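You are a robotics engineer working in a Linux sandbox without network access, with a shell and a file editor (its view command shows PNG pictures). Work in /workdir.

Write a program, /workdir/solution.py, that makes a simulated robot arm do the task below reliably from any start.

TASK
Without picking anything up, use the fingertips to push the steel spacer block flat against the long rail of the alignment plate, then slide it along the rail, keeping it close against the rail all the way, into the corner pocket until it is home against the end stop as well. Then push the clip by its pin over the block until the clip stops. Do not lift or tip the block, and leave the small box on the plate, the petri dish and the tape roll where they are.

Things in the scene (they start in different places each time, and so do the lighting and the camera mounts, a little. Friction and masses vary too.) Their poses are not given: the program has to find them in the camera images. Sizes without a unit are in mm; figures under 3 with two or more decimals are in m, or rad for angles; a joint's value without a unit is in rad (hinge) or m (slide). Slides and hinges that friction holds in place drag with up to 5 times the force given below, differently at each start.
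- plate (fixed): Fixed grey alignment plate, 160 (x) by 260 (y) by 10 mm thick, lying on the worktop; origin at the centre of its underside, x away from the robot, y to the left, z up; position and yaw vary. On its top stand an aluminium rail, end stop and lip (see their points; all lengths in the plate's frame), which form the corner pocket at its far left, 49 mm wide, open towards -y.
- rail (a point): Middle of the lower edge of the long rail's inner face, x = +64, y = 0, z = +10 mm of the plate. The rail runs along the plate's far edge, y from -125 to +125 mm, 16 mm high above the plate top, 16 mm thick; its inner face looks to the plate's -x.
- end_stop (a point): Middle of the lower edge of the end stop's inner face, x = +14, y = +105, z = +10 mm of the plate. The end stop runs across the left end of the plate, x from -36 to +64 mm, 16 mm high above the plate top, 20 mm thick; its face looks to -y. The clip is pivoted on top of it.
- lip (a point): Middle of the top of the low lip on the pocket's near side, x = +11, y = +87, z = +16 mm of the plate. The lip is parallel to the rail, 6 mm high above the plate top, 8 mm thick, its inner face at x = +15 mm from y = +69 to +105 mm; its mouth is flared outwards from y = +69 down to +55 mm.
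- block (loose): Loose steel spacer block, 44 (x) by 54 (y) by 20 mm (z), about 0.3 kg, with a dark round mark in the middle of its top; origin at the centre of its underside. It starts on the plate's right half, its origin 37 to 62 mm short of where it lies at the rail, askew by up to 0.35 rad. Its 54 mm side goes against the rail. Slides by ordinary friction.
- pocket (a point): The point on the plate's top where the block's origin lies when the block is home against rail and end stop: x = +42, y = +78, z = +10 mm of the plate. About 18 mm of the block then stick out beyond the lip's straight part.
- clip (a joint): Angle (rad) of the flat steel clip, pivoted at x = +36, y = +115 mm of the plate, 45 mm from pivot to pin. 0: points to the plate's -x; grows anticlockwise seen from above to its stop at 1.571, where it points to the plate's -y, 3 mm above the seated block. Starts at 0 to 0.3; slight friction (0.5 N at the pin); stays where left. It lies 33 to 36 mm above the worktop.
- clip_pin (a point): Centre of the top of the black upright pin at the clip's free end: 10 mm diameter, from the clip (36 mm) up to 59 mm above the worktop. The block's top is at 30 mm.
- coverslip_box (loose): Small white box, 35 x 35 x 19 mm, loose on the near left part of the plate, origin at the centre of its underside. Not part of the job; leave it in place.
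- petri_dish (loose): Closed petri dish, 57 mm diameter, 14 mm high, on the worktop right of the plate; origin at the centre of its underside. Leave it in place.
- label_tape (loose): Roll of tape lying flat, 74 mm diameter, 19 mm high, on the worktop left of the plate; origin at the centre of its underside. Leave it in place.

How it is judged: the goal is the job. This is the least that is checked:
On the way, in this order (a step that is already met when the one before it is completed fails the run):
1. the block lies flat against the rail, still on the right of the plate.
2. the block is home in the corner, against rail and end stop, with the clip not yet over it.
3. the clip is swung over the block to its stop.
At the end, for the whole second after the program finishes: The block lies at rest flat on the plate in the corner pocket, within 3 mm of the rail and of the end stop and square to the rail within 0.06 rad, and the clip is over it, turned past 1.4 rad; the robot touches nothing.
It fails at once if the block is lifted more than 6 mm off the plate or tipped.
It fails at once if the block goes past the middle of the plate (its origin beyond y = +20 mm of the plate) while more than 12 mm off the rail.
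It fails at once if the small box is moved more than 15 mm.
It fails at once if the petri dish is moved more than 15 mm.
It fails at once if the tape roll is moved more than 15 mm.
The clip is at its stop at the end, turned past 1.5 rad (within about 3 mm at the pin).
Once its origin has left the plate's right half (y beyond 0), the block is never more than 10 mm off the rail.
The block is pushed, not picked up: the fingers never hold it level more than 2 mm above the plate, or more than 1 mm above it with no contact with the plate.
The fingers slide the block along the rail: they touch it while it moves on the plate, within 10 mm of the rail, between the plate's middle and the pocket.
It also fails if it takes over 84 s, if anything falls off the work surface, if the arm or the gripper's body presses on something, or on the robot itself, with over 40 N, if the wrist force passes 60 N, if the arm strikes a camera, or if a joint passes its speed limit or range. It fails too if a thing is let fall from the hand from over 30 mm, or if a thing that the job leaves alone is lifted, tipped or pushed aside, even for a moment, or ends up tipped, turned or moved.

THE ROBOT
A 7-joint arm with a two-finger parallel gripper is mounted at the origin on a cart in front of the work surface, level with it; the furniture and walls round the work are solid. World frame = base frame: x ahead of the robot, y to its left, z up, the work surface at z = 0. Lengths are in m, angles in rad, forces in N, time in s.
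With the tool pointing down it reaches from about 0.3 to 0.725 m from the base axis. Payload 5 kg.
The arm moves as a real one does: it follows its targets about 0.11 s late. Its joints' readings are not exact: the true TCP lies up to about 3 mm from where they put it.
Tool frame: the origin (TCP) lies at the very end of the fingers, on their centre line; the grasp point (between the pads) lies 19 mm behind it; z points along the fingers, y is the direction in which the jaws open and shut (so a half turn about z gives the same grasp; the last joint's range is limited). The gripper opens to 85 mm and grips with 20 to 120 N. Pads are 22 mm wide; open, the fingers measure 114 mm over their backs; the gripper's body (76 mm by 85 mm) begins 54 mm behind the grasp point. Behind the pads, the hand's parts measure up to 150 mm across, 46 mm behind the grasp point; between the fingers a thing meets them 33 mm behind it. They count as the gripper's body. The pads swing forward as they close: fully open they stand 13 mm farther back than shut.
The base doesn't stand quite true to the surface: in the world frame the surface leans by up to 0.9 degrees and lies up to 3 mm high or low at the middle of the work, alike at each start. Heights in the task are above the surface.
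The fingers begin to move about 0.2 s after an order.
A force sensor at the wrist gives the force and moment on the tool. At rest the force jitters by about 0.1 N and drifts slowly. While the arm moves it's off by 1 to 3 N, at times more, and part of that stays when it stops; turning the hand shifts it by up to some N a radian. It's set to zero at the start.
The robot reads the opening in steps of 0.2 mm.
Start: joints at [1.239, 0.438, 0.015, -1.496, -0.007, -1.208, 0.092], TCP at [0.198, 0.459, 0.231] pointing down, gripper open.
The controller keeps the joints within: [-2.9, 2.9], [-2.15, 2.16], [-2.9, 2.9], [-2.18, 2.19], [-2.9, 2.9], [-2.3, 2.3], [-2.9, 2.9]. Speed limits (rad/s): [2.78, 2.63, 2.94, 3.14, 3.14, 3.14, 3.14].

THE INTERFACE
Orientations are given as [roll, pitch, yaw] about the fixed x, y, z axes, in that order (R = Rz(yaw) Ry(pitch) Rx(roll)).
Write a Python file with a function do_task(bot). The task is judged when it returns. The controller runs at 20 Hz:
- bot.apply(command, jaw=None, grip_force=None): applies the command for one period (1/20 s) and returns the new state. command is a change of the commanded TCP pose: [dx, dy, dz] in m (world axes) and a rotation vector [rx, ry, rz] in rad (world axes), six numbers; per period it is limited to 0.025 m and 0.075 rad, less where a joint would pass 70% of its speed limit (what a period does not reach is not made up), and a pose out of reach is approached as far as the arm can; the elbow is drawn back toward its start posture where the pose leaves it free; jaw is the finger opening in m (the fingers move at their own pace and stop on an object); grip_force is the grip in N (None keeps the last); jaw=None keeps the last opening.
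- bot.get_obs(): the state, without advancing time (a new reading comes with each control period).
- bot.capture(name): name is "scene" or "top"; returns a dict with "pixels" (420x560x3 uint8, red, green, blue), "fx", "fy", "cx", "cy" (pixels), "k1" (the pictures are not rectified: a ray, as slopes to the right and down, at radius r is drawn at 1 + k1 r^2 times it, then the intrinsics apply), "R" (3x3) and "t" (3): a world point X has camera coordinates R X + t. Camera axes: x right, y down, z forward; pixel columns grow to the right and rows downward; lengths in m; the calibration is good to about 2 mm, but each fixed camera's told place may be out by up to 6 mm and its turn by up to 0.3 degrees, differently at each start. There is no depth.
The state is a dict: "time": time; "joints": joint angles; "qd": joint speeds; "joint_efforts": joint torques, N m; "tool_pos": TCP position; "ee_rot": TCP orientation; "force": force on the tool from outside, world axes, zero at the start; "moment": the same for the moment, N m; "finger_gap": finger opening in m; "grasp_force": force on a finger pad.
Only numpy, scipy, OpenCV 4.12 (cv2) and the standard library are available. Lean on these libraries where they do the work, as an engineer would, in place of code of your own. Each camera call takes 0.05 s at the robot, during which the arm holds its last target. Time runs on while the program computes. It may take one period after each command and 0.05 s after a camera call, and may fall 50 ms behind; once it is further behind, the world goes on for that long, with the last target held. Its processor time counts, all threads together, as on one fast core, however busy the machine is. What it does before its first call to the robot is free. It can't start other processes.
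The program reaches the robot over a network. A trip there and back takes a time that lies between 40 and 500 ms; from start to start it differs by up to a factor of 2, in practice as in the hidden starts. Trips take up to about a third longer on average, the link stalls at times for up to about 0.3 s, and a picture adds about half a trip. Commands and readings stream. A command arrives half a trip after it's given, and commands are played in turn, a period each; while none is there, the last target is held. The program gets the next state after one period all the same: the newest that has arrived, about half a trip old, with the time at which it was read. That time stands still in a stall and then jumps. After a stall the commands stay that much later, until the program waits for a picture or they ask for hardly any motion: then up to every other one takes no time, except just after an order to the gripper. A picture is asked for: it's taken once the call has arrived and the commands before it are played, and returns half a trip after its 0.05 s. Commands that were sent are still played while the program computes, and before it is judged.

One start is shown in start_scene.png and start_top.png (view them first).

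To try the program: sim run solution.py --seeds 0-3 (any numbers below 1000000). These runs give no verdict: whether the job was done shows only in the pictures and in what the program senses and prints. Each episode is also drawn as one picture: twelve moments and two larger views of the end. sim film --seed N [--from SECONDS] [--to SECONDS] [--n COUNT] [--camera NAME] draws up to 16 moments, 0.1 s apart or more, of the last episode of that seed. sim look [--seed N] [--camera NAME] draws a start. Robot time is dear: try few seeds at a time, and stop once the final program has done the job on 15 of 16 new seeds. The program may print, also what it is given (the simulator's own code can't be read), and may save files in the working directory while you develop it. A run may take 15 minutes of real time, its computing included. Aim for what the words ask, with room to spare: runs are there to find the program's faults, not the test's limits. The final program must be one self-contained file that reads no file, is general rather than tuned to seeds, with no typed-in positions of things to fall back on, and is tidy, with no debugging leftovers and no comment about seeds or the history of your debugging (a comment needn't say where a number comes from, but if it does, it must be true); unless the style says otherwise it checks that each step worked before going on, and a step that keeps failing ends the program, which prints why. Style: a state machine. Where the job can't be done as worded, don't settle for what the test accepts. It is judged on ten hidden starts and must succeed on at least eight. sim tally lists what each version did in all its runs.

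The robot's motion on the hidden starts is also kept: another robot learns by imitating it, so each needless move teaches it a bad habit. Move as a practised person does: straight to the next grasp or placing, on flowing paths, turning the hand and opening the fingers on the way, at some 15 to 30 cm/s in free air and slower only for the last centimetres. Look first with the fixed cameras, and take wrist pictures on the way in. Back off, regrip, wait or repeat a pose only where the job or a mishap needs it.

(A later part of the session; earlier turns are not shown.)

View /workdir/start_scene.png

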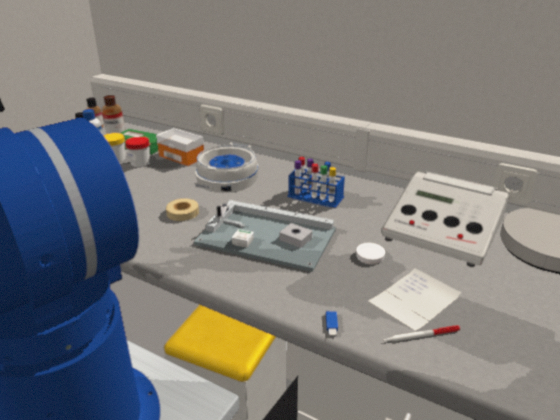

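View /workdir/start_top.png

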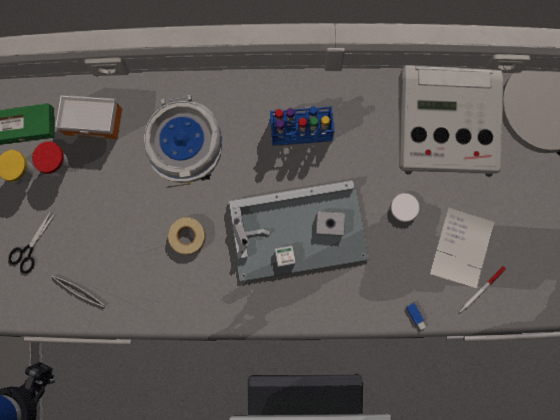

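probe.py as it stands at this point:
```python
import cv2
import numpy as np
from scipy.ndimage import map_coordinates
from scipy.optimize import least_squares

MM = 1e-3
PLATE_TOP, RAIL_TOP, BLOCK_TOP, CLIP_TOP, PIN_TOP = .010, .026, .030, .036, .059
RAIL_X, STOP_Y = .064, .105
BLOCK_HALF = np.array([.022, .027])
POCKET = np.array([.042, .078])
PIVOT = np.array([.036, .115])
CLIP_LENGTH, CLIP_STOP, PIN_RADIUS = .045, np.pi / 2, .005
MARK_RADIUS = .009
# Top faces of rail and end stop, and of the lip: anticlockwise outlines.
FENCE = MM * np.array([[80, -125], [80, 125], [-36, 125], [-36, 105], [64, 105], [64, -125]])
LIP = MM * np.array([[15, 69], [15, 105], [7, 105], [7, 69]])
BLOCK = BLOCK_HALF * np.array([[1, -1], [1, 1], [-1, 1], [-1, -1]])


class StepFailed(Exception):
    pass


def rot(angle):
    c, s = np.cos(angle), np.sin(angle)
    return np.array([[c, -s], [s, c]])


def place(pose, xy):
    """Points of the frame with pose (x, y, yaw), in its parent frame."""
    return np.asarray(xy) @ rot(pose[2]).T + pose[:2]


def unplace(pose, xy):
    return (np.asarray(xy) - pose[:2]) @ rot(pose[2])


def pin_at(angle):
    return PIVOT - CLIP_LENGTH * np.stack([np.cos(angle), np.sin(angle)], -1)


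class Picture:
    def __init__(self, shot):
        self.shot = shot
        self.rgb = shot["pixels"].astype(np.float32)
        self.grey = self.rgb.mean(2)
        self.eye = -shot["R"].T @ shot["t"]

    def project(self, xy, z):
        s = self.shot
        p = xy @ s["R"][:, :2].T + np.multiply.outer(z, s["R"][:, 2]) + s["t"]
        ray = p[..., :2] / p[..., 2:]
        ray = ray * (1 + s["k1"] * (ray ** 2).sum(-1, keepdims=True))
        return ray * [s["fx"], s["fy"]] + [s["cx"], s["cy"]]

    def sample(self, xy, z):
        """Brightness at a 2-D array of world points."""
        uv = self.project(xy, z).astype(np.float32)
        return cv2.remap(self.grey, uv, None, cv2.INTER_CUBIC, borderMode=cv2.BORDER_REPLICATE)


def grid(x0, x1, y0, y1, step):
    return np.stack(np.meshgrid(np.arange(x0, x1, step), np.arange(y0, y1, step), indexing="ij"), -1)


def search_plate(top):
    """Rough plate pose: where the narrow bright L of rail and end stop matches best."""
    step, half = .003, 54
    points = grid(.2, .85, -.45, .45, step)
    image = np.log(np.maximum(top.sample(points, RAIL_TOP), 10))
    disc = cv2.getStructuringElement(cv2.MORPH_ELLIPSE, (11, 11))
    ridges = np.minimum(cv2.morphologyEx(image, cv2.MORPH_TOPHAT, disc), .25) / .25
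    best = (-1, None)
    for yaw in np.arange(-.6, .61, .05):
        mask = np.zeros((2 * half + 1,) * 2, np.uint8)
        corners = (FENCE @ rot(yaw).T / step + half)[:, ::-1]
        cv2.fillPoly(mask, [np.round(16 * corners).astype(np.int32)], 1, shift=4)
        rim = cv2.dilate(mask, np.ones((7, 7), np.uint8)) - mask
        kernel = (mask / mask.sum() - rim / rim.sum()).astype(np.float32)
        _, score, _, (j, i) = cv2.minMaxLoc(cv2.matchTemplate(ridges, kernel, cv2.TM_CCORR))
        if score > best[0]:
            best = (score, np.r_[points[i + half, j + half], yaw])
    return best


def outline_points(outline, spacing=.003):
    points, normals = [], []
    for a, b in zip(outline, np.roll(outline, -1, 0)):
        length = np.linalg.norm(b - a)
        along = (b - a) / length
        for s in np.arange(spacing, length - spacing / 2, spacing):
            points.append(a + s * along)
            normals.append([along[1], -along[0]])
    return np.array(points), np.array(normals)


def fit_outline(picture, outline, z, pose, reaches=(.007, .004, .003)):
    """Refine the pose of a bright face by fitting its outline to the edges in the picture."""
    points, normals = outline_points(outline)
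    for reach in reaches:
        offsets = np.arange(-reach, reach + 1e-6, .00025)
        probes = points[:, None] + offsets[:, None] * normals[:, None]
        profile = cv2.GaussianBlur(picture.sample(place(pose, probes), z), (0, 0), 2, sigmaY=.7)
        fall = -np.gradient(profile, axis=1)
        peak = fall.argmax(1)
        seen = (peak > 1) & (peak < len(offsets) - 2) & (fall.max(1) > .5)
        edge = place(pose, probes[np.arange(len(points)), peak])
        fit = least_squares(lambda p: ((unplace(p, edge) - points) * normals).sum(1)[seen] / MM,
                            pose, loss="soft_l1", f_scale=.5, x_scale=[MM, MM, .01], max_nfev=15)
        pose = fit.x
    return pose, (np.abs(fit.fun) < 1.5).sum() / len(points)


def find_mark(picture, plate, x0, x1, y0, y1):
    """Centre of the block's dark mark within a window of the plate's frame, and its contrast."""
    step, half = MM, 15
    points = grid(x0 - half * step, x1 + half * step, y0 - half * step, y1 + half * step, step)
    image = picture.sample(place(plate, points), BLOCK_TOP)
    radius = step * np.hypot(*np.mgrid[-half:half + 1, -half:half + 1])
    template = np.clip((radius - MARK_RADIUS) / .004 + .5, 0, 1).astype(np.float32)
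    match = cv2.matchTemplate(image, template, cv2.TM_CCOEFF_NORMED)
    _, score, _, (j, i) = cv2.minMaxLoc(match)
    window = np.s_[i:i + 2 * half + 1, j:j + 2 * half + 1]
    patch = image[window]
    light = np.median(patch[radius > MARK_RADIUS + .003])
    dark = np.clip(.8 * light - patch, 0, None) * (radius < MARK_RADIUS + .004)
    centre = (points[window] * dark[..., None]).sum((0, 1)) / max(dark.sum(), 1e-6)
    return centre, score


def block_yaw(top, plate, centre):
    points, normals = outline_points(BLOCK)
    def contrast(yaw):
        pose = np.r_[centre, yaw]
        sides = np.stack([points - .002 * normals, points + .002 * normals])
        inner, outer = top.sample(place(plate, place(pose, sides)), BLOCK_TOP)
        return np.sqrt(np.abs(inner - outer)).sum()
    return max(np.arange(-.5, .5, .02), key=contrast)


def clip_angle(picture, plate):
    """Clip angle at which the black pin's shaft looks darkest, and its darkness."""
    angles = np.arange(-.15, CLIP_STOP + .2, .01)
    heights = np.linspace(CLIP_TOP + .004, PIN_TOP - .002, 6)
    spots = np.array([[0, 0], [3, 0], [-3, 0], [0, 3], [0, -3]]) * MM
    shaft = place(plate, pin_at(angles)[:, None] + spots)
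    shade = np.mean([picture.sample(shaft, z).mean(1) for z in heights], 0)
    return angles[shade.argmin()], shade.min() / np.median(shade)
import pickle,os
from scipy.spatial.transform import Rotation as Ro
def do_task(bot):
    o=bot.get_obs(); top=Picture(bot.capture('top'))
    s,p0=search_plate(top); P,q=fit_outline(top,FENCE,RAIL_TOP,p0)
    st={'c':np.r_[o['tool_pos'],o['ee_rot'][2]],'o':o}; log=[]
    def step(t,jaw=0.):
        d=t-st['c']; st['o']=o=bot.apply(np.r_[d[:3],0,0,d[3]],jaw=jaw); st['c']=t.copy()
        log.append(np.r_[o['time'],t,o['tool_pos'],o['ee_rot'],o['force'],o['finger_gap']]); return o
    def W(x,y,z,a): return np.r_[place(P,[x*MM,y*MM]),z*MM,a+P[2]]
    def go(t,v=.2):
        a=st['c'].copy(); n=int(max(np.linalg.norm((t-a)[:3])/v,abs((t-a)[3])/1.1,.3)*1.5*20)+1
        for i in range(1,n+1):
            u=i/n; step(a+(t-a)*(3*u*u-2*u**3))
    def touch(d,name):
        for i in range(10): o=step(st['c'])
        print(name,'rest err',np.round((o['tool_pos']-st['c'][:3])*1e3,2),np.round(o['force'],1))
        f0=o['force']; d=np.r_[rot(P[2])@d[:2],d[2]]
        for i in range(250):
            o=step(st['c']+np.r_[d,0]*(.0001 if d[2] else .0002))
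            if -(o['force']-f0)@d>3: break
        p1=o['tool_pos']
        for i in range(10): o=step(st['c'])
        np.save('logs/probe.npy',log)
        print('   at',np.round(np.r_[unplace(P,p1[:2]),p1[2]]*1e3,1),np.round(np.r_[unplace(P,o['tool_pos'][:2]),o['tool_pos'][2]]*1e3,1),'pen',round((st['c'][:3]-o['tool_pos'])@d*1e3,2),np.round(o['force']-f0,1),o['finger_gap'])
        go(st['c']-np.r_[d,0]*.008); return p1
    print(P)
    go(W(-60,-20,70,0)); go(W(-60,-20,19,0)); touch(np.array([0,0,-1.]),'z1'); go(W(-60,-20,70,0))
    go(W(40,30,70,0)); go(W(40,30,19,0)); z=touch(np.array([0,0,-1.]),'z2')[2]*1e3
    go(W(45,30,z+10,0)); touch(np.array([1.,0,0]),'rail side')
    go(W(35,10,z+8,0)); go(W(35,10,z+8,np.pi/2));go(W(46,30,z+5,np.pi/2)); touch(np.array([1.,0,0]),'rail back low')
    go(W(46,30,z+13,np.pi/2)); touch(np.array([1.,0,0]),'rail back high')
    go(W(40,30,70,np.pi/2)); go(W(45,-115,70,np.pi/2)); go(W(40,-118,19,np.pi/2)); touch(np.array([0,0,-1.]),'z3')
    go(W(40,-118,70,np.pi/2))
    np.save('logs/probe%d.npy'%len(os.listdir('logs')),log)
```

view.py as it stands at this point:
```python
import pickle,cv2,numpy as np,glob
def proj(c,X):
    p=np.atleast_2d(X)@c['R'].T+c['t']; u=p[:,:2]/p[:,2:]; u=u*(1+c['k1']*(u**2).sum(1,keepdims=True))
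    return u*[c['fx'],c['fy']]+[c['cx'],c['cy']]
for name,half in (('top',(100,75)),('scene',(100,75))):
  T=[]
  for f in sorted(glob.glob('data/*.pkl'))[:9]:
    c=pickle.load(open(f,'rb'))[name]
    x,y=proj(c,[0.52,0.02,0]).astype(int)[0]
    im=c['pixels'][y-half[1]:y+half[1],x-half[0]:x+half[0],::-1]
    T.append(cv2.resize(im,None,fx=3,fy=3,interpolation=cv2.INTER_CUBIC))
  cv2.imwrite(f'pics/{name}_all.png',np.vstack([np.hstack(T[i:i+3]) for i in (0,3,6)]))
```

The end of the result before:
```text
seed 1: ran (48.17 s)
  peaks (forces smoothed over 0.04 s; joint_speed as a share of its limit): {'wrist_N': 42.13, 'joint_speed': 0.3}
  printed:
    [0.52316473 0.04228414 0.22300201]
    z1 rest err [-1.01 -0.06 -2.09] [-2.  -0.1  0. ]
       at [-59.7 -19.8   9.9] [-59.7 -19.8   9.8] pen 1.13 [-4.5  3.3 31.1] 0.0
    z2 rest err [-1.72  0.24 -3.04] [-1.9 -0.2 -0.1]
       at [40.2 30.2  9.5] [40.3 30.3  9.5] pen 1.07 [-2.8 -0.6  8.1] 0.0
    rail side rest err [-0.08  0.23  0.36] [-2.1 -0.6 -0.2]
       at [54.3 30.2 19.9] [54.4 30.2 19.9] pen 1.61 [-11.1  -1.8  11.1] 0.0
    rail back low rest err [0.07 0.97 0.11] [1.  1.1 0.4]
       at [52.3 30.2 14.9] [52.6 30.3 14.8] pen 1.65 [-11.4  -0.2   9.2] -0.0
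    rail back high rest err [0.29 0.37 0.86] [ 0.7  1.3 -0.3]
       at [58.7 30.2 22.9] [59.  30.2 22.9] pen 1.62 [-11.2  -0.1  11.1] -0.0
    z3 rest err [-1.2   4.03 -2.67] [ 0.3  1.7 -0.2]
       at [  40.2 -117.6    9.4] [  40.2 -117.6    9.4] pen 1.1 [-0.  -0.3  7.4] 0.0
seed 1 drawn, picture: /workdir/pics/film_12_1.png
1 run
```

```bash
cd /workdir; python3 -c "import matplotlib; print(matplotlib.__version__)"; cat > plot.py <<'E'
import numpy as np,cv2
def plot(t,series,fn,W=1800,H=230):
    rows=[]
    for name,Y in series:
        Y=np.asarray(Y).reshape(len(t),-1); im=np.full((H,W,3),255,np.uint8); lo,hi=Y.min(),Y.max()+1e-9
        X=50+(t-t[0])/(t[-1]-t[0])*(W-60)
        for s in range(int(t[0])+1,int(t[-1])+1):
            x=int(50+(s-t[0])/(t[-1]-t[0])*(W-60)); cv2.line(im,(x,0),(x,H),(225,)*3); cv2.putText(im,str(s),(x,H-2),0,.35,(0,0,0))
        for v in np.linspace(lo,hi,6):
            y=int(H-15-(v-lo)/(hi-lo)*(H-25)); cv2.line(im,(50,y),(W,y),(225,)*3); cv2.putText(im,'%.1f'%v,(0,y+3),0,.4,(0,0,0))
        for k in range(Y.shape[1]):
            cv2.polylines(im,[np.c_[X,H-15-(Y[:,k]-lo)/(hi-lo)*(H-25)].astype(np.int32)],False,[(0,0,255),(0,150,0),(255,0,0),(0,0,0)][k],1,cv2.LINE_AA)
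        cv2.putText(im,name,(60,20),0,.6,(0,0,0)); rows.append(im)
    cv2.imwrite(fn,np.vstack(rows))
E
python3 - <<'E'
from plot import *
L=np.load('logs/probe.npy'); t=L[:,0]
plot(t,[('cmd',L[:,1:4]*1e3),('err',np.clip((L[:,5:8]-L[:,1:4])*1e3,-6,6)),('F',L[:,11:14]),('Fclip',np.clip(L[:,11:14],-5,5)),('tilt mrad',np.c_[L[:,8]%(2*np.pi)-np.pi,L[:,9]]*1e3)],'pics/a.png')
np.set_printoptions(precision=2,suppress=True,linewidth=200)
print(np.round(np.diff(t),2)[:200])
i=np.argmax(L[:,13]>4); print(np.c_[t,L[:,1:4]*1e3,L[:,5:8]*1e3,L[:,11:14]][i-5:i+25])
i=np.argmax(L[:,11]<-7); print(np.c_[t,L[:,1:4]*1e3,L[:,5:8]*1e3,L[:,11:14]][i-8:i+25])
E
```

View /workdir/pics/a.png

View /workdir/pics/film_12_1.png

```text
[0.04 0.06 0.03 0.06 0.05 0.07 0.03 0.03 0.08 0.06 0.03 0.04 0.08 0.04 0.05 0.06 0.05 0.05 0.03 0.06 0.03 0.07 0.05 0.03 0.04 0.08 0.05 0.05 0.03 0.05 0.03 0.09 0.05 0.04 0.06 0.05 0.05 0.05 0.05
 0.05 0.04 0.04 0.07 0.05 0.05 0.05 0.04 0.06 0.04 0.05 0.05 0.06 0.05 0.04 0.05 0.06 0.04 0.05 0.05 0.05 0.06 0.04 0.06 0.05 0.04 0.05 0.05 0.03 0.07 0.05 0.05 0.05 0.06 0.04 0.06 0.05 0.05 0.05
 0.04 0.04 0.04 0.08 0.05 0.05 0.03 0.03 0.08 0.07 0.04 0.05 0.05 0.05 0.04 0.07 0.04 0.05 0.05 0.06 0.05 0.04 0.05 0.06 0.05 0.03 0.06 0.06 0.05 0.05 0.05 0.05 0.05 0.04 0.05 0.06 0.05 0.05 0.04
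 0.02 0.09 0.04 0.06 0.05 0.04 0.06 0.04 0.04 0.03 0.07 0.06 0.03 0.05 0.08 0.05 0.05 0.05 0.04 0.05 0.06 0.04 0.05 0.06 0.04 0.04 0.06 0.04 0.07 0.05 0.04 0.06 0.04 0.06 0.05 0.05 0.03 0.03 0.04
 0.06 0.04 0.08 0.05 0.06 0.05 0.05 0.05 0.03 0.05 0.04 0.07 0.05 0.03 0.07 0.06 0.04 0.04 0.07 0.05 0.03 0.06 0.03 0.07 0.05 0.06 0.04 0.06 0.05 0.03 0.03 0.08 0.06 0.03 0.05 0.06 0.05 0.04 0.07
 0.05 0.03 0.07 0.05 0.05]
[[ 10.24 469.07   9.51   9.2  469.29   9.84  10.32  -1.99  -0.3    0.29]
 [ 10.29 469.07   9.51   9.1  469.29   9.82  10.23  -1.78  -0.41   0.03]
 [ 10.33 469.07   9.51   9.   469.3    9.82  10.15  -2.02  -0.33  -0.15]
 [ 10.35 469.07   9.51   8.9  469.31   9.81  10.12  -2.23  -0.51   0.23]
 [ 10.4  469.07   9.51   8.8  469.3    9.81  10.    -1.94  -0.13   0.17]
 [ 10.49 469.07   9.51   8.7  469.31   9.8    9.92  -3.59   0.81   9.95]
 [ 10.54 469.07   9.51   8.7  469.32   9.8    9.91  -4.24   0.86  11.64]
 [ 10.59 469.07   9.51   8.7  469.31   9.81   9.88  -5.13   1.12  13.28]
 [ 10.64 469.07   9.51   8.7  469.3    9.8    9.88  -5.82   1.06  15.23]
 [ 10.68 469.07   9.51   8.7  469.32   9.81   9.87  -6.52   1.33  16.51]
 [ 10.74 469.07   9.51   8.7  469.31   9.81   9.86  -7.45   1.56  19.31]
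 [ 10.79 469.07   9.51   8.7  469.34   9.78   9.87  -8.43   1.69  21.28]
 [ 10.82 469.07   9.51   8.7  469.35   9.8    9.86  -9.24   1.95  22.11]
 [ 10.89 469.07   9.51   8.7  469.33   9.78   9.84 -10.03   2.33  24.67]
 [ 10.94 469.07   9.51   8.7  469.31   9.79   9.84  -5.92   3.47  29.71]
 [ 10.98 469.07   9.51   8.7  469.32   9.78   9.83  -6.53   3.18  31.12]
 [ 11.04 469.07   9.51   8.92 469.32   9.78   9.82  -7.63   3.04  32.87]
 [ 11.08 469.07   9.51   9.53 469.32   9.77   9.82  -8.27   3.58  34.48]
 [ 11.12 469.07   9.51  10.43 469.33   9.76   9.82  -8.51   3.55  35.18]
 [ 11.19 469.07   9.51  11.52 469.35   9.77   9.81  -9.56   3.97  37.46]
 [ 11.24 469.07   9.51  12.7  469.35   9.79   9.81 -10.34   4.18  38.76]
 [ 11.29 469.07   9.51  13.88 469.36   9.74   9.79 -10.58   4.13  40.26]
 [ 11.3  469.07   9.51  14.97 469.34   9.77   9.79 -11.06   4.37  40.17]
 [ 11.39 469.07   9.51  15.87 469.35   9.75   9.79 -11.42   5.32  40.67]
 [ 11.43 469.07   9.51  16.48 469.33   9.73   9.79 -12.07   6.03  40.61]
 [ 11.49 469.07   9.51  16.7  469.34   9.7    9.79 -12.05   6.78  40.18]
 [ 11.53 469.07   9.51  18.19 469.34   9.74   9.89  -8.93   4.66  18.01]
 [ 11.59 469.07   9.51  22.24 469.61   9.63  10.29  -2.25  -0.32  -0.08]
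 [ 11.64 469.07   9.51  28.21 469.45   9.58  10.85  -1.75  -0.49  -0.19]
 [ 11.68 469.07   9.51  35.46 468.59   9.53  11.57  -2.43  -0.76  -0.47]]
[[ 10.33 469.07   9.51   9.   469.3    9.82  10.15  -2.02  -0.33  -0.15]
 [ 10.35 469.07   9.51   8.9  469.31   9.81  10.12  -2.23  -0.51   0.23]
 [ 10.4  469.07   9.51   8.8  469.3    9.81  10.    -1.94  -0.13   0.17]
 [ 10.49 469.07   9.51   8.7  469.31   9.8    9.92  -3.59   0.81   9.95]
 [ 10.54 469.07   9.51   8.7  469.32   9.8    9.91  -4.24   0.86  11.64]
 [ 10.59 469.07   9.51   8.7  469.31   9.81   9.88  -5.13   1.12  13.28]
 [ 10.64 469.07   9.51   8.7  469.3    9.8    9.88  -5.82   1.06  15.23]
 [ 10.68 469.07   9.51   8.7  469.32   9.81   9.87  -6.52   1.33  16.51]
 [ 10.74 469.07   9.51   8.7  469.31   9.81   9.86  -7.45   1.56  19.31]
 [ 10.79 469.07   9.51   8.7  469.34   9.78   9.87  -8.43   1.69  21.28]
 [ 10.82 469.07   9.51   8.7  469.35   9.8    9.86  -9.24   1.95  22.11]
 [ 10.89 469.07   9.51   8.7  469.33   9.78   9.84 -10.03   2.33  24.67]
 [ 10.94 469.07   9.51   8.7  469.31   9.79   9.84  -5.92   3.47  29.71]
 [ 10.98 469.07   9.51   8.7  469.32   9.78   9.83  -6.53   3.18  31.12]
 [ 11.04 469.07   9.51   8.92 469.32   9.78   9.82  -7.63   3.04  32.87]
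 [ 11.08 469.07   9.51   9.53 469.32   9.77   9.82  -8.27   3.58  34.48]
 [ 11.12 469.07   9.51  10.43 469.33   9.76   9.82  -8.51   3.55  35.18]
 [ 11.19 469.07   9.51  11.52 469.35   9.77   9.81  -9.56   3.97  37.46]
 [ 11.24 469.07   9.51  12.7  469.35   9.79   9.81 -10.34   4.18  38.76]
 [ 11.29 469.07   9.51  13.88 469.36   9.74   9.79 -10.58   4.13  40.26]
 [ 11.3  469.07   9.51  14.97 469.34   9.77   9.79 -11.06   4.37  40.17]
 [ 11.39 469.07   9.51  15.87 469.35   9.75   9.79 -11.42   5.32  40.67]
 [ 11.43 469.07   9.51  16.48 469.33   9.73   9.79 -12.07   6.03  40.61]
 [ 11.49 469.07   9.51  16.7  469.34   9.7    9.79 -12.05   6.78  40.18]
 [ 11.53 469.07   9.51  18.19 469.34   9.74   9.89  -8.93   4.66  18.01]
 [ 11.59 469.07   9.51  22.24 469.61   9.63  10.29  -2.25  -0.32  -0.08]
 [ 11.64 469.07   9.51  28.21 469.45   9.58  10.85  -1.75  -0.49  -0.19]
 [ 11.68 469.07   9.51  35.46 468.59   9.53  11.57  -2.43  -0.76  -0.47]
 [ 11.72 469.07   9.51  43.35 468.24   9.54  12.51  -2.16  -0.64  -0.16]
 [ 11.78 469.07   9.51  51.24 467.87   9.54  14.3   -1.55  -0.29  -0.9 ]
 [ 11.84 469.07   9.51  58.49 466.57   9.56  17.47  -2.01  -0.8   -0.08]
 [ 11.89 469.07   9.51  64.46 464.99   9.63  21.94  -1.93   0.23  -0.28]
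 [ 11.93 469.07   9.51  68.51 463.81   9.69  27.07  -2.09  -0.65  -0.31]]
Traceback (most recent call last):
  File "<string>", line 1, in <module>
    import matplotlib; print(matplotlib.__version__)
    ^^^^^^^^^^^^^^^^^
ModuleNotFoundError: No module named 'matplotlib'
```

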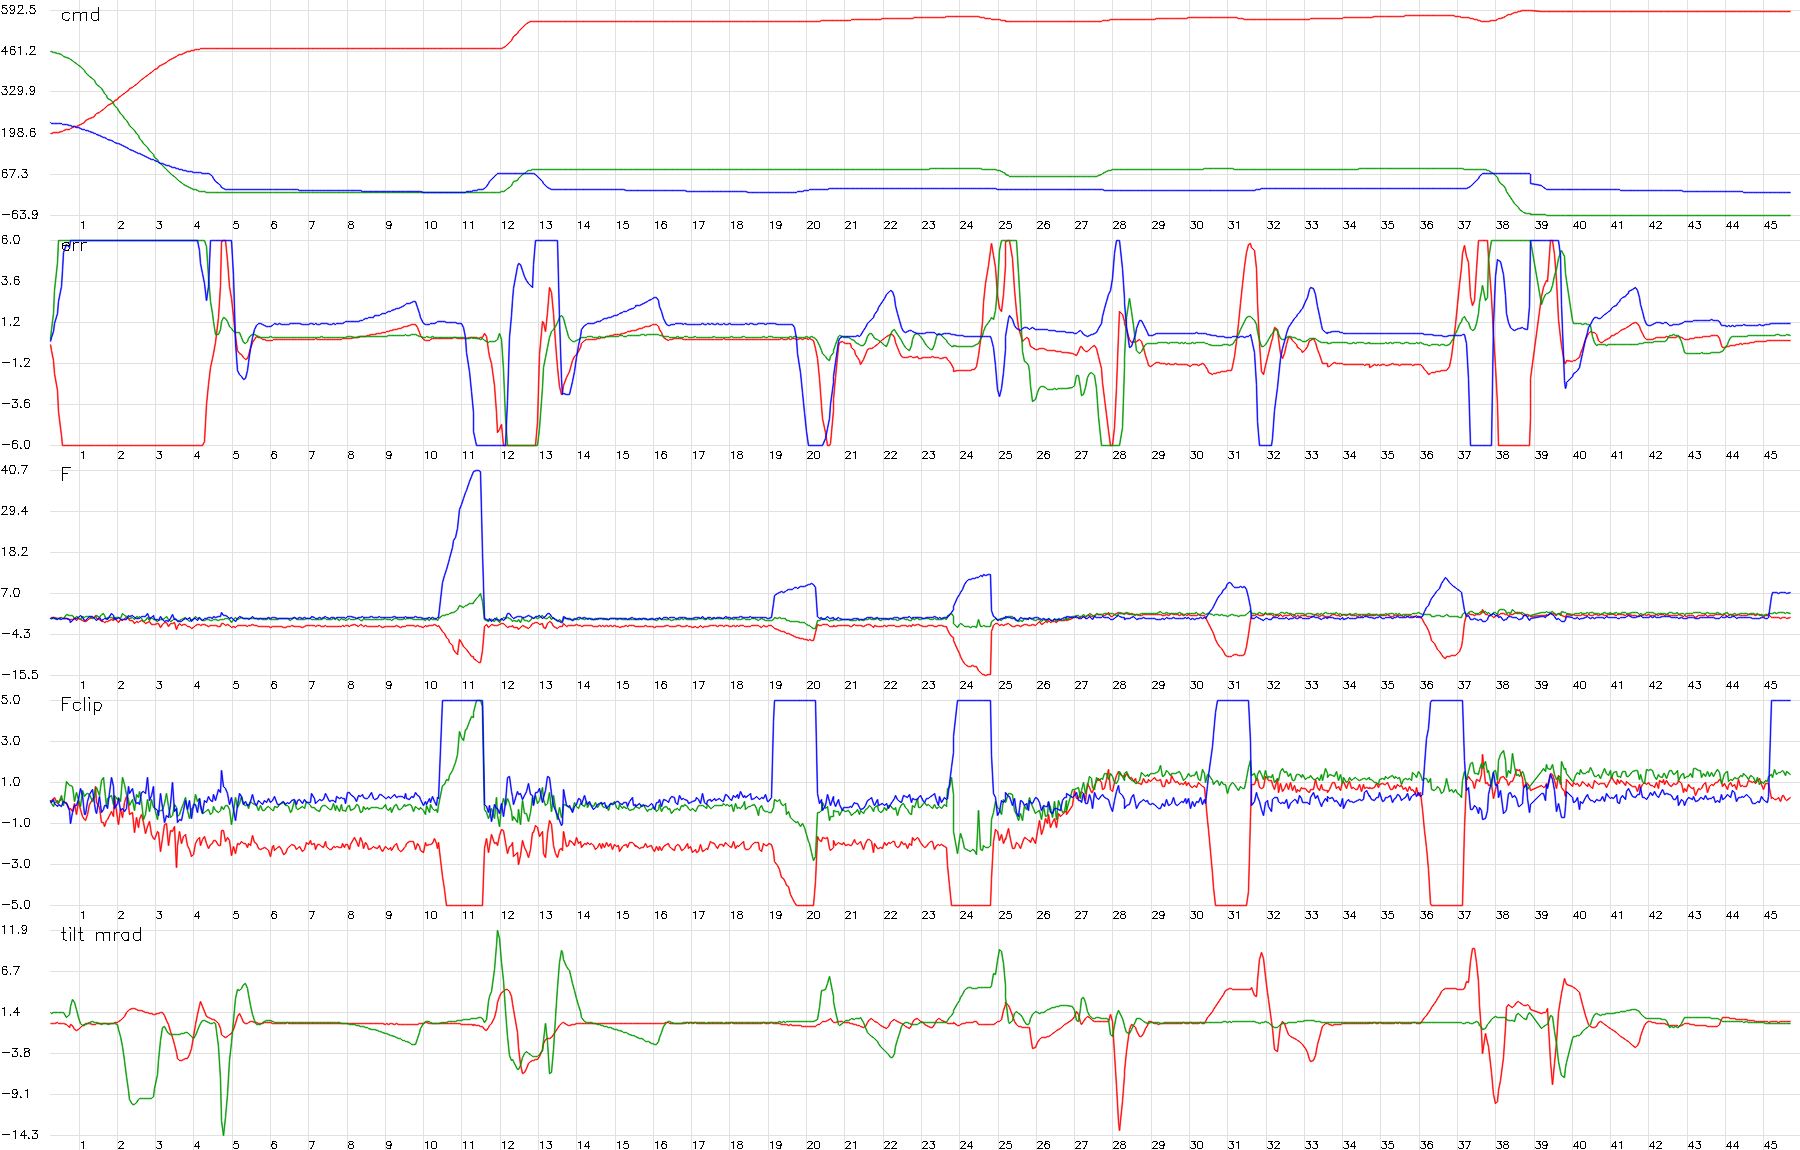

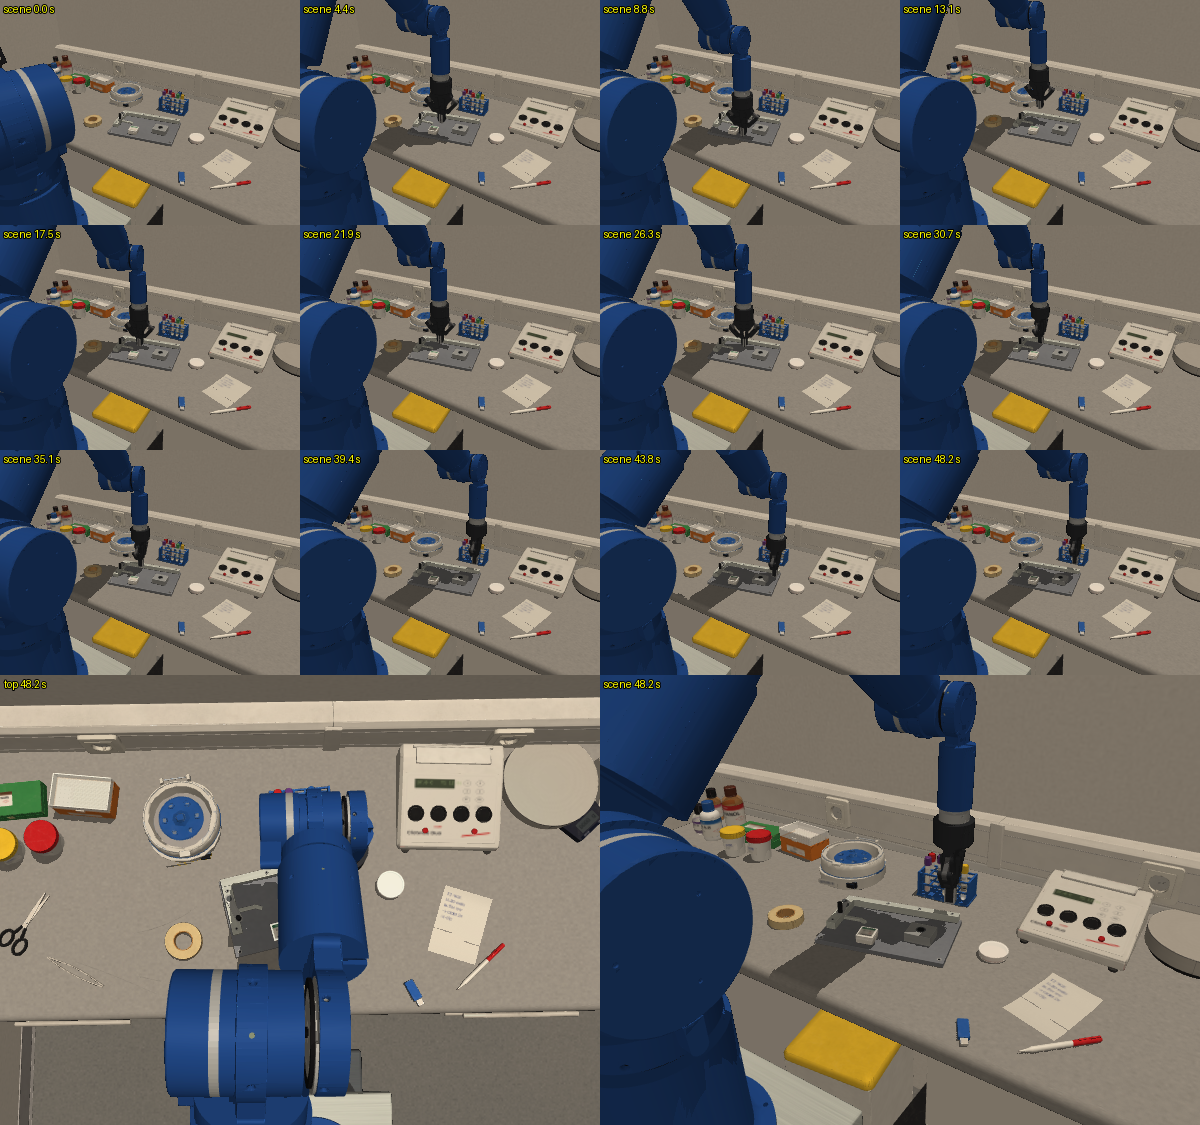

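```bash
cd /workdir; cat > solution.py <<'E'
"""Push the spacer block to the rail, slide it into the corner pocket and swing the clip over it.

The fixed cameras find plate, block and clip. Every push is made with the flat sides of the
fingers and ends in a slow, force-guarded touch; the touches at rail and end stop also correct
the plate's position. Lengths are in m and, unless stated, in the plate's frame.
"""
from collections import deque

import cv2
import numpy as np
from scipy.optimize import least_squares

MM = 1e-3
PERIOD = 0.05

# The fixture. Heights are above the worktop; outlines run anticlockwise.
PLATE_TOP, RAIL_TOP, BLOCK_TOP, CLIP_TOP, PIN_TOP = 0.010, 0.026, 0.030, 0.036, 0.059
FENCE = MM * np.array([[80, -125], [80, 125], [-36, 125], [-36, 105], [64, 105], [64, -125]])
BLOCK_HALF = np.array([0.022, 0.027])
BLOCK = BLOCK_HALF * np.array([[1, -1], [1, 1], [-1, 1], [-1, -1]])
MARK_RADIUS = 0.009
POCKET = np.array([0.042, 0.078])
PIVOT = np.array([0.036, 0.115])
CLIP_LENGTH, CLIP_STOP, PIN_RADIUS = 0.045, np.pi / 2, 0.005

# The hand. It pushes along its own x axis, so its yaw is the direction of the push.
PAD_HALF = 0.011
BLOCK_JAW, PIN_JAW = 0.014, 0.004
PUSH_Z, PIN_Z = PLATE_TOP + 0.009, CLIP_TOP + 0.009
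OVER_PIN_Z, CLEAR_Z = PIN_TOP + 0.018, 0.120

# Motion.
FREE_SPEED, NEAR_SPEED, PUSH_SPEED, CREEP_SPEED = 0.28, 0.16, 0.07, 0.007
ACCELERATION, TURN_RATE = 0.5, 1.35
BRAKING_TIME = 0.3       # time constant of the slowing down before a touch
MAX_LEAD = 0.003         # how far the target may run ahead of the last reading in a touch
TOUCH_FORCE, BUMP_FORCE = 4.0, 20.0

# Checks.
SEATED = 0.003
MAX_FAILURES = 3


class StepFailed(Exception):
    """A step did not have the result it should have."""


# ---------------------------------------------------------------- geometry

def rot(angle):
    c, s = np.cos(angle), np.sin(angle)
    return np.array([[c, -s], [s, c]])


def place(pose, xy):
    """Points given in the frame with pose (x, y, yaw), in its parent frame."""
    return np.asarray(xy) @ rot(pose[2]).T + pose[:2]


def unplace(pose, xy):
    return (np.asarray(xy) - pose[:2]) @ rot(pose[2])


def grid(low, high, step):
    axes = [np.arange(a, b, step) for a, b in zip(low, high)]
    return np.stack(np.meshgrid(*axes, indexing="ij"), -1)


def outline_points(outline, spacing=0.003):
    """Points along a polygon's sides, and their outward normals."""
    points, normals = [], []
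    for a, b in zip(outline, np.roll(outline, -1, 0)):
        length = np.linalg.norm(b - a)
        along = (b - a) / length
        for s in np.arange(spacing, length - spacing / 2, spacing):
            points.append(a + s * along)
            normals.append([along[1], -along[0]])
    return np.array(points), np.array(normals)


def pin_at(angle):
    return PIVOT - CLIP_LENGTH * np.stack([np.cos(angle), np.sin(angle)], -1)


def behind_pin(angle, gap=0.0):
    """Hand (x, y, yaw) that faces the pin squarely across a gap, with the clip at an angle."""
    yaw = angle - np.pi / 2
    return np.r_[pin_at(angle) - rot(yaw)[:, 0] * (PIN_RADIUS + PAD_HALF + gap), yaw]


# ---------------------------------------------------------------- vision

class Picture:
    """A camera picture that is read at world points."""

    def __init__(self, shot):
        self.shot = shot
        self.grey = shot["pixels"].astype(np.float32).mean(2)

    def sample(self, xy, z):
        """Brightness at a 2-D array of world points at height z."""
        s = self.shot
        p = xy @ s["R"][:, :2].T + z * s["R"][:, 2] + s["t"]
        ray = p[..., :2] / p[..., 2:]
        ray = ray * (1 + s["k1"] * (ray ** 2).sum(-1, keepdims=True))
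        pixel = (ray * [s["fx"], s["fy"]] + [s["cx"], s["cy"]]).astype(np.float32)
        return cv2.remap(self.grey, pixel, None, cv2.INTER_CUBIC, borderMode=cv2.BORDER_REPLICATE)

    def weight(self, xy):
        """Inverse covariance, up to scale, that the mount's errors give a point on the plate."""
        ray = np.r_[xy, RAIL_TOP] + self.shot["R"].T @ self.shot["t"]
        distance = np.linalg.norm(ray)
        across = np.eye(2) - np.outer(ray[:2], ray[:2]) / distance ** 2
        return across / (0.006 ** 2 + (np.radians(0.3) * distance) ** 2)


def search_plate(top):
    """Rough world pose of the plate: where the bright L of rail and end stop matches best."""
    step, half = 0.003, 54
    points = grid((0.2, -0.45), (0.85, 0.45), step)
    image = np.log(np.maximum(top.sample(points, RAIL_TOP), 10))
    disc = cv2.getStructuringElement(cv2.MORPH_ELLIPSE, (11, 11))
    ridges = np.minimum(cv2.morphologyEx(image, cv2.MORPH_TOPHAT, disc), 0.25)
    matches = []
    for yaw in np.arange(-0.6, 0.61, 0.05):
        mask = np.zeros((2 * half + 1,) * 2, np.uint8)
        corners = (FENCE @ rot(yaw).T / step + half)[:, ::-1]
        cv2.fillPoly(mask, [np.round(16 * corners).astype(np.int32)], 1, shift=4)
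        rim = cv2.dilate(mask, np.ones((7, 7), np.uint8)) - mask
        kernel = (mask / mask.sum() - rim / rim.sum()).astype(np.float32)
        _, score, _, (j, i) = cv2.minMaxLoc(cv2.matchTemplate(ridges, kernel, cv2.TM_CCORR))
        matches.append((score, *points[i + half, j + half], yaw))
    return np.array(max(matches)[1:])


def fit_plate(picture, pose, reaches):
    """Refine the plate's pose on the edges of rail and end stop; also the share that fits."""
    points, normals = outline_points(FENCE)
    for reach in reaches:
        offsets = np.arange(-reach, reach + 1e-6, 0.25 * MM)
        probes = points[:, None] + offsets[:, None] * normals[:, None]
        profiles = picture.sample(place(pose, probes), RAIL_TOP)
        fall = -np.gradient(cv2.GaussianBlur(profiles, (0, 0), 2, sigmaY=0.7), axis=1)
        peak = fall.argmax(1)
        seen = (peak > 1) & (peak < len(offsets) - 2) & (fall.max(1) > 0.3)
        if seen.mean() < 0.2:
            return pose, 0.0
        edge = place(pose, probes[np.arange(len(points)), peak])
        fit = least_squares(lambda p: ((unplace(p, edge) - points) * normals).sum(1)[seen] / MM,
                            pose, loss="soft_l1", f_scale=0.5, x_scale=[MM, MM, 0.01], max_nfev=15)
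        pose = fit.x
    return pose, (np.abs(fit.fun) < 1.5).sum() / len(points)


def find_mark(picture, plate, low, high):
    """Centre of the dark mark on the block, sought between two corners."""
    half = 15
    points = grid(np.subtract(low, half * MM), np.add(high, half * MM), MM)
    image = picture.sample(place(plate, points), BLOCK_TOP)
    radius = MM * np.hypot(*np.mgrid[-half:half + 1, -half:half + 1])
    template = np.clip((radius - MARK_RADIUS) / 0.004 + 0.5, 0, 1).astype(np.float32)
    _, score, _, (j, i) = cv2.minMaxLoc(cv2.matchTemplate(image, template, cv2.TM_CCOEFF_NORMED))
    if score < 0.8:
        raise StepFailed("the block's mark is not to be seen where it should be")
    window = np.s_[i:i + 2 * half + 1, j:j + 2 * half + 1]
    light = np.median(image[window][radius > MARK_RADIUS + 0.003])
    dark = np.clip(0.8 * light - image[window], 0, None) * (radius < MARK_RADIUS + 0.004)
    return (points[window] * dark[..., None]).sum((0, 1)) / dark.sum()


def find_block(picture, plate):
    """The block's pose (x, y, yaw) on the plate."""
    centre = find_mark(picture, plate, (-0.040, -0.120), POCKET + 0.008)
    points, normals = outline_points(BLOCK)
    sides = np.stack([points - 0.002 * normals, points + 0.002 * normals])

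    def contrast(yaw):
        inner, outer = picture.sample(place(plate, place(np.r_[centre, yaw], sides)), BLOCK_TOP)
        return np.sqrt(np.abs(inner - outer)).sum()

    return np.r_[centre, max(np.arange(-0.5, 0.5, 0.02), key=contrast)]


def find_clip(picture, plate, max_angle=CLIP_STOP + 0.2):
    """The clip's angle: where along its arc the black pin is."""
    angles = np.arange(-0.1, max_angle, 0.01)
    spots = MM * np.array([[0, 0], [3, 0], [-3, 0], [0, 3], [0, -3]])
    shaft = place(plate, pin_at(angles)[:, None] + spots)
    heights = np.linspace(CLIP_TOP + 0.004, PIN_TOP - 0.002, 6)
    shade = np.mean([picture.sample(shaft, z).mean(1) for z in heights], 0)
    if shade.min() > 0.7 * np.median(shade):
        raise StepFailed("the clip's pin is not to be seen")
    return angles[shade.argmin()]


# ---------------------------------------------------------------- motion

def via(x, y, z, yaw, speed, blend=0.0):
    """A waypoint: hand pose, top speed on the way there, and how early its corner is cut."""
    return np.array([x, y, z, yaw, speed, blend])


def rounded_path(start, waypoints):
    """Closely spaced rows (x, y, z, yaw, top speed) along the waypoints, with round corners."""
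    corners = np.vstack([start, np.array(waypoints)[:, :4]])
    legs = np.diff(corners, axis=0)
    lengths = np.maximum(np.linalg.norm(legs[:, :3], axis=1), 1e-6)
    rows, here = [], start
    for k, (*_, speed, blend) in enumerate(waypoints):
        corner = leave = corners[k + 1]
        rejoin = None
        if k + 1 < len(waypoints):
            leave = corner - legs[k] * min(blend / lengths[k], 0.5)
            rejoin = corner + legs[k + 1] * min(blend / lengths[k + 1], 0.5)
        u = np.linspace(0, 1, int(np.linalg.norm((leave - here)[:3]) / MM) + 3)[:-1, None]
        rows.append(np.c_[here + u * (leave - here), np.full(len(u), speed)])
        if rejoin is not None:
            u = np.linspace(0, 1, 40)[:-1, None]
            bend = (1 - u) ** 2 * leave + 2 * u * (1 - u) * corner + u ** 2 * rejoin
            rows.append(np.c_[bend, speed + u * (waypoints[k + 1][4] - speed)])
            here = rejoin
    path = np.vstack(rows + [np.r_[corners[-1], waypoints[-1][4]]])
    moves = np.linalg.norm(np.diff(path[:, :3], axis=0), axis=1) > 1e-9
    return path[np.r_[moves, True]]


def timed_path(path, creep):
    """One pose per period along a path, from rest to rest or, with creep, to creeping speed."""
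    steps = np.diff(path[:, :4], axis=0)
    ds = np.linalg.norm(steps[:, :3], axis=1)
    s = np.r_[0, np.cumsum(ds)]
    bending = np.linalg.norm(np.diff(steps[:, :3] / ds[:, None], axis=0), axis=1)
    curvature = np.r_[0, 2 * bending / (ds[1:] + ds[:-1]), 0]
    turning = np.r_[np.abs(steps[:, 3]) / ds, 0]
    speed = np.min([path[:, 4], np.sqrt(ACCELERATION / (curvature + 1e-9)),
                    TURN_RATE / (turning + 1e-9)], axis=0)
    speed[0] = 0
    if creep:
        speed = np.minimum(speed, CREEP_SPEED + (s[-1] - s) / BRAKING_TIME)
    else:
        speed[-1] = 0
    ramp = 2 * ACCELERATION * s
    squared = np.minimum.accumulate(speed ** 2 - ramp) + ramp
    squared = np.minimum.accumulate((squared + ramp)[::-1])[::-1] - ramp
    speed = np.sqrt(np.maximum(squared, 0))
    time = np.r_[0, np.cumsum(2 * ds / (speed[1:] + speed[:-1]))]
    ticks = np.linspace(0, time[-1], int(np.ceil(time[-1] / PERIOD)) + 1)[1:]
    return np.column_stack([np.interp(ticks, time, column) for column in path[:, :4].T])


class Hand:
    """Moves the downward-pointing hand; poses are (x, y, z, yaw) in the plate's frame."""

    def __init__(self, bot):
        self.bot = bot
        self.state = bot.get_obs()
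        self.target = np.r_[self.state["tool_pos"], self.state["ee_rot"][2]]
        self.plate = np.zeros(3)
        self.forces = deque([self.state["force"]], maxlen=10)

    @property
    def pose(self):
        """The commanded pose."""
        x, y, z, yaw = self.target
        return np.r_[unplace(self.plate, (x, y)), z, yaw - self.plate[2]]

    @property
    def position(self):
        """The latest reading of the fingertips' (x, y)."""
        return unplace(self.plate, self.state["tool_pos"][:2])

    def send(self, pose, jaw=None):
        """Command a pose for one period; returns the change of the target in the world."""
        target = np.r_[place(self.plate, pose[:2]), pose[2], pose[3] + self.plate[2]]
        change, self.target = target - self.target, target
        self.state = self.bot.apply(np.r_[change[:3], 0, 0, change[3]], jaw=jaw)
        self.forces.append(self.state["force"])
        return change[:3]

    def move(self, waypoints, jaw=None, jaw_delay=0.0, creep=False):
        for k, pose in enumerate(timed_path(rounded_path(self.pose, waypoints), creep)):
            step = self.send(pose, jaw if k * PERIOD >= jaw_delay else None)
            if -self.state["force"] @ step > BUMP_FORCE * np.linalg.norm(step):
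                raise StepFailed("the fingers met something on their way")

    def touch(self, direction, reach, name):
        """Creep on until the push meets a stop; returns where the fingertips then are."""
        against = -rot(self.plate[2]) @ direction
        sliding_force = np.median(self.forces, axis=0)[:2] @ against
        start = self.pose
        travel, held = 0.0, 0
        while self.state["force"][:2] @ against - sliding_force < TOUCH_FORCE:
            reached = (self.position - start[:2]) @ direction
            if reached > reach or held * PERIOD > 2:
                raise StepFailed(f"{name} was not felt where it should be")
            step = np.clip(max(reached, 0) + MAX_LEAD - travel, 0, CREEP_SPEED * PERIOD)
            held = held + 1 if step < 0.02 * MM else 0
            travel += step
            self.send(start + np.r_[travel * direction, 0, 0])
        return self.position


# ---------------------------------------------------------------- the job

class Job:
    """The state machine: each state is a method that returns the next state, or None at the end."""

    def __init__(self, bot):
        self.bot = bot
        self.hand = Hand(bot)
        self.scene_plate = None    # the plate's world pose as the scene camera has it
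        self.block = None
        self.clip = None

    def run(self):
        state, failures = self.survey, 0
        while state is not None:
            try:
                state = state()
            except StepFailed as why:
                failures += 1
                print(f"{state.__name__} failed: {why}")
                if failures == MAX_FAILURES:
                    print(f"Giving up after {failures} failures.")
                    self.withdraw()
                    return
                state = self.survey if self.scene_plate is None else self.reassess
        print("Done: the block is home and the clip is at its stop.")

    def look(self, camera):
        return Picture(self.bot.capture(camera))

    def survey(self):
        """Find plate, block and clip from above, and average the position with the scene camera's."""
        top, scene = self.look("top"), self.look("scene")
        plate, fitting = fit_plate(top, search_plate(top), (0.007, 0.004, 0.003))
        if fitting < 0.6:
            raise StepFailed("the plate's rail and end stop were not found")
        self.block, self.clip = find_block(top, plate), find_clip(top, plate, max_angle=0.8)
        centre = self.block[:2]
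        shift = rot(plate[2]) @ (find_mark(scene, plate, centre - 0.03, centre + 0.03) - centre)
        top_weight, scene_weight = top.weight(plate[:2]), scene.weight(plate[:2])
        correction = np.linalg.solve(top_weight + scene_weight, scene_weight @ shift)
        self.hand.plate = plate + np.r_[correction, 0]
        self.scene_plate = plate + np.r_[shift, 0]
        return self.push_to_rail

    def push_to_rail(self):
        """Come down behind the block and push it; the two fingers and the rail square it."""
        hand, margin = self.hand, 0.006
        y = place(self.block, (-BLOCK_HALF[0], 0))[1]
        behind = place(self.block, BLOCK)[:, 0].min() - PAD_HALF - 0.020
        end = POCKET[0] - BLOCK_HALF[0] - PAD_HALF
        hand.move([via(behind, y, BLOCK_TOP + 0.030, 0, FREE_SPEED, 0.06),
                   via(behind, y, PUSH_Z, 0, NEAR_SPEED, 0.015),
                   via(end - margin, y, PUSH_Z, 0, PUSH_SPEED)], BLOCK_JAW, creep=True)
        error = hand.touch(np.array([1.0, 0.0]), margin + 0.014, "the rail")[0] - end
        if error < -0.012:
            raise StepFailed("the block stopped short of the rail")
        hand.plate[:2] = place(hand.plate, (error, 0))
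        self.block = np.array([POCKET[0], y, 0])
        return self.slide_home

    def slide_home(self):
        """Go round the block's corner and slide it home, bearing towards the rail all the way."""
        hand, margin, yaw = self.hand, 0.006, -np.pi / 2
        x, y = hand.pose[:2]
        rear = self.block[1] - BLOCK_HALF[1]
        first = np.array([POCKET[0] - 0.008, rear - PAD_HALF - 0.026])
        end = np.array([POCKET[0] - 0.002, POCKET[1] - BLOCK_HALF[1] - PAD_HALF])
        direction = (end - first) / np.linalg.norm(end - first)
        hand.move([via(x - 0.019, y, PUSH_Z, 0, NEAR_SPEED, 0.03),
                   via(x - 0.019, first[1], PUSH_Z, 0.62 * yaw, NEAR_SPEED, 0.03),
                   via(*first, PUSH_Z, yaw, NEAR_SPEED, 0.014),
                   via(*(end - margin * direction), PUSH_Z, yaw, PUSH_SPEED)], creep=True)
        error = hand.touch(direction, margin + 0.014, "the end stop")[1] - end[1]
        if error < -0.012:
            raise StepFailed("the block stopped short of the end stop")
        hand.plate[:2] = place(hand.plate, (0, error))
        return self.reach_pin

    def reach_pin(self):
        """Go over the pin and down behind it, and see from there that the block is home."""
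        hand = self.hand
        x, y, z, yaw = hand.pose
        *behind, facing = behind_pin(self.clip, 0.010)
        hand.move([via(x, y - 0.010, z, yaw, NEAR_SPEED, 0.005),
                   via(x, y - 0.010, OVER_PIN_Z, yaw, NEAR_SPEED, 0.04),
                   via(*behind, OVER_PIN_Z, facing, FREE_SPEED, 0.016),
                   via(*behind, PIN_Z, facing, NEAR_SPEED)], PIN_JAW, jaw_delay=0.4)
        off = find_mark(self.look("scene"), self.scene_plate, POCKET - 0.02, POCKET + 0.008) - POCKET
        if off.min() < -SEATED:
            raise StepFailed(f"the block is not home: it is {np.round(off / MM, 1)} mm off")
        return self.swing_clip

    def swing_clip(self):
        """Follow the pin round its arc, turning the hand with it, up to the stop."""
        hand, margin = self.hand, 0.003
        last = max(CLIP_STOP - margin / CLIP_LENGTH, self.clip)
        arc = [behind_pin(angle) for angle in np.linspace(self.clip, last, 16)]
        hand.move([via(x, y, PIN_Z, yaw, PUSH_SPEED, 0.005) for x, y, yaw in arc], creep=True)
        stop = hand.touch(np.array([1.0, 0.0]), margin + 0.006, "the clip's stop")
        if stop[0] < behind_pin(CLIP_STOP)[0] - 0.005:
            raise StepFailed("the clip stopped early")
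        return self.finish

    def finish(self):
        """Lift the hand clear and see that the clip is at its stop."""
        self.withdraw()
        self.clip = find_clip(self.look("scene"), self.scene_plate)
        if self.clip < CLIP_STOP - 0.1:
            raise StepFailed(f"the clip is only at {self.clip:.2f} rad")
        return None

    def withdraw(self):
        x, y, z, yaw = self.hand.pose
        if z < CLEAR_Z - MM:
            back = self.hand.pose[:2] - 0.012 * rot(yaw)[:, 0]
            self.hand.move([via(*back, z, yaw, NEAR_SPEED, 0.01), via(*back, CLEAR_Z, yaw, FREE_SPEED)])

    def reassess(self):
        self.withdraw()
        return None


def do_task(bot):
    Job(bot).run()
E
cat > tail.py <<'E'

import pickle as _pk, os as _os
class _Log:
    def __init__(s,b): s.b=b; s.L=[]; s.pics=[]; s.ev=[]; s.job=None
    def get_obs(s): return s.b.get_obs()
    def capture(s,n):
        c=s.b.capture(n); s.pics.append((n,c)); return c
    def apply(s,c,jaw=None,grip_force=None):
        o=s.b.apply(c,jaw=jaw,grip_force=grip_force)
        s.L.append(np.r_[o['time'],s.job.hand.target,o['tool_pos'],o['ee_rot'],o['force'],o['finger_gap']]); return o
def do_task(bot):
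    b=_Log(bot); j=b.job=Job(b); h=j.hand; t0=h.touch
    def touch(d,r,n):
        k=len(b.L); p=t0(d,r,n); b.ev.append((n,k,len(b.L),p,h.plate.copy()))
        print('  ',n,'t %.1f creep %.2f'%(h.state['time'],(len(b.L)-k)*.05),np.round(p*1e3,1)); return p
    h.touch=touch
    if '_fault' in globals(): _fault(j,b)
    try: j.run()
    finally:
        name='logs/r_%d_%d.pkl'%tuple(np.abs(b.pics[0][1]['t'][:2])*1e5); print(name)
        _pk.dump(dict(L=np.array(b.L),pics=b.pics,ev=b.ev,plate=h.plate,sp=j.scene_plate),open(name,'wb'))
E
cat > dry.py <<'E'
from solution import *
import solution as S, pickle, glob
# offline: geometry of the planned path against block corner / pin
class B:
    def __init__(s,d): s.d=d; s.o=dict(d['obs']); s.p=np.r_[s.o['tool_pos'],s.o['ee_rot'][2]]; s.L=[]
    def get_obs(s): return s.o
    def capture(s,n): return s.d[n]
    def apply(s,c,jaw=None):
        s.p=s.p+np.r_[c[:3],c[5]]; s.L.append(j.hand.pose); s.o=dict(s.o,tool_pos=s.p[:3]); return s.o
def foot(p,g): return place(p[[0,1,3]],outline_points(np.array([[1,-1],[1,1],[-1,1],[-1,-1]])*[.011,g/2+.0145],.0005)[0])
for f in sorted(glob.glob('data/*.pkl'))[:4]:
    b=B(pickle.load(open(f,'rb'))); j=Job(b); j.survey()
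    def touch(d,r,n):
        m=.003 if 'clip' in n else .006
        j.hand.send(j.hand.pose+np.r_[d*m,0,0]); return j.hand.position
    j.hand.touch=touch
    for st in (j.push_to_rail,j.slide_home,j.reach_pin,j.swing_clip):
        b.L=[]
        try: st()
        except StepFailed as e: pass
        L=np.array(b.L); d=np.diff(L[:-1],axis=0)/.05
        print(st.__name__,len(L)*.05,'vmax',np.linalg.norm(d[:,:3],axis=1).max().round(3),'w',np.abs(d[:,3]).max().round(2))
        if st==j.slide_home and f.endswith('00.pkl'):
            print([round(1e3*np.linalg.norm(np.maximum(np.abs(foot(p,.014)-j.block[:2])-BLOCK_HALF,0),axis=1).min()) for p in L[:45]])
        if st==j.reach_pin:
            print([(round(1e3*(np.linalg.norm(foot(p,.004)-pin_at(j.clip),axis=1).min()-.005)),round(p[2]*1e3-59)) for p in L[-22:]])
E
python3 dry.py
```

```text
push_to_rail 4.25 vmax 0.278 w 0.44
slide_home 4.2 vmax 0.099 w 1.37
[1, 3, 6, 9, 12, 13, 14, 14, 14, 13, 12, 11, 10, 10, 9, 11, 13, 15, 16, 15, 15, 16, 18, 19, 21, 22, 23, 23, 21, 19, 15, 11, 8, 4, 1, 0, 0, 0, 0, 0, 0, 0, 0, 0, 0]
reach_pin 1.8 vmax 0.227 w 0.44
[(56, 12), (50, 14), (43, 16), (35, 18), (26, 18), (15, 18), (5, 18), (-5, 18), (3, 18), (2, 18), (-4, 18), (0, 18), (3, 16), (6, 14), (8, 11), (10, 6), (10, 1), (10, -4), (10, -9), (10, -12), (10, -13), (10, -14)]
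swing_clip 1.6500000000000001 vmax 0.068 w 1.32
push_to_rail 4.15 vmax 0.279 w 0.41
slide_home 4.15 vmax 0.1 w 1.37
reach_pin 1.8 vmax 0.232 w 0.22
[(60, 12), (54, 15), (47, 17), (38, 18), (28, 18), (17, 18), (6, 18), (-4, 18), (1, 18), (2, 18), (-4, 18), (-1, 18), (3, 16), (6, 14), (8, 11), (10, 7), (10, 1), (10, -4), (10, -9), (10, -12), (10, -13), (10, -14)]
swing_clip 1.7000000000000002 vmax 0.07 w 1.34
push_to_rail 4.5 vmax 0.278 w 0.5
slide_home 4.15 vmax 0.099 w 1.37
reach_pin 1.8 vmax 0.237 w 0.02
[(63, 12), (57, 15), (50, 17), (41, 18), (30, 18), (19, 18), (7, 18), (-3, 18), (-1, 18), (2, 18), (-4, 18), (-1, 18), (3, 16), (6, 14), (8, 11), (10, 7), (10, 1), (10, -4), (10, -8), (10, -12), (10, -13), (10, -14)]
swing_clip 1.8 vmax 0.069 w 1.32
push_to_rail 4.3 vmax 0.28 w 0.52
slide_home 4.3 vmax 0.099 w 1.37
reach_pin 1.8 vmax 0.23 w 0.3
[(58, 12), (52, 15), (45, 17), (37, 18), (27, 18), (16, 18), (5, 18), (-4, 18), (2, 18), (2, 18), (-4, 18), (-1, 18), (3, 16), (6, 14), (8, 11), (10, 7), (10, 1), (10, -4), (10, -9), (10, -12), (10, -13), (10, -14)]
swing_clip 1.7000000000000002 vmax 0.068 w 1.32
```

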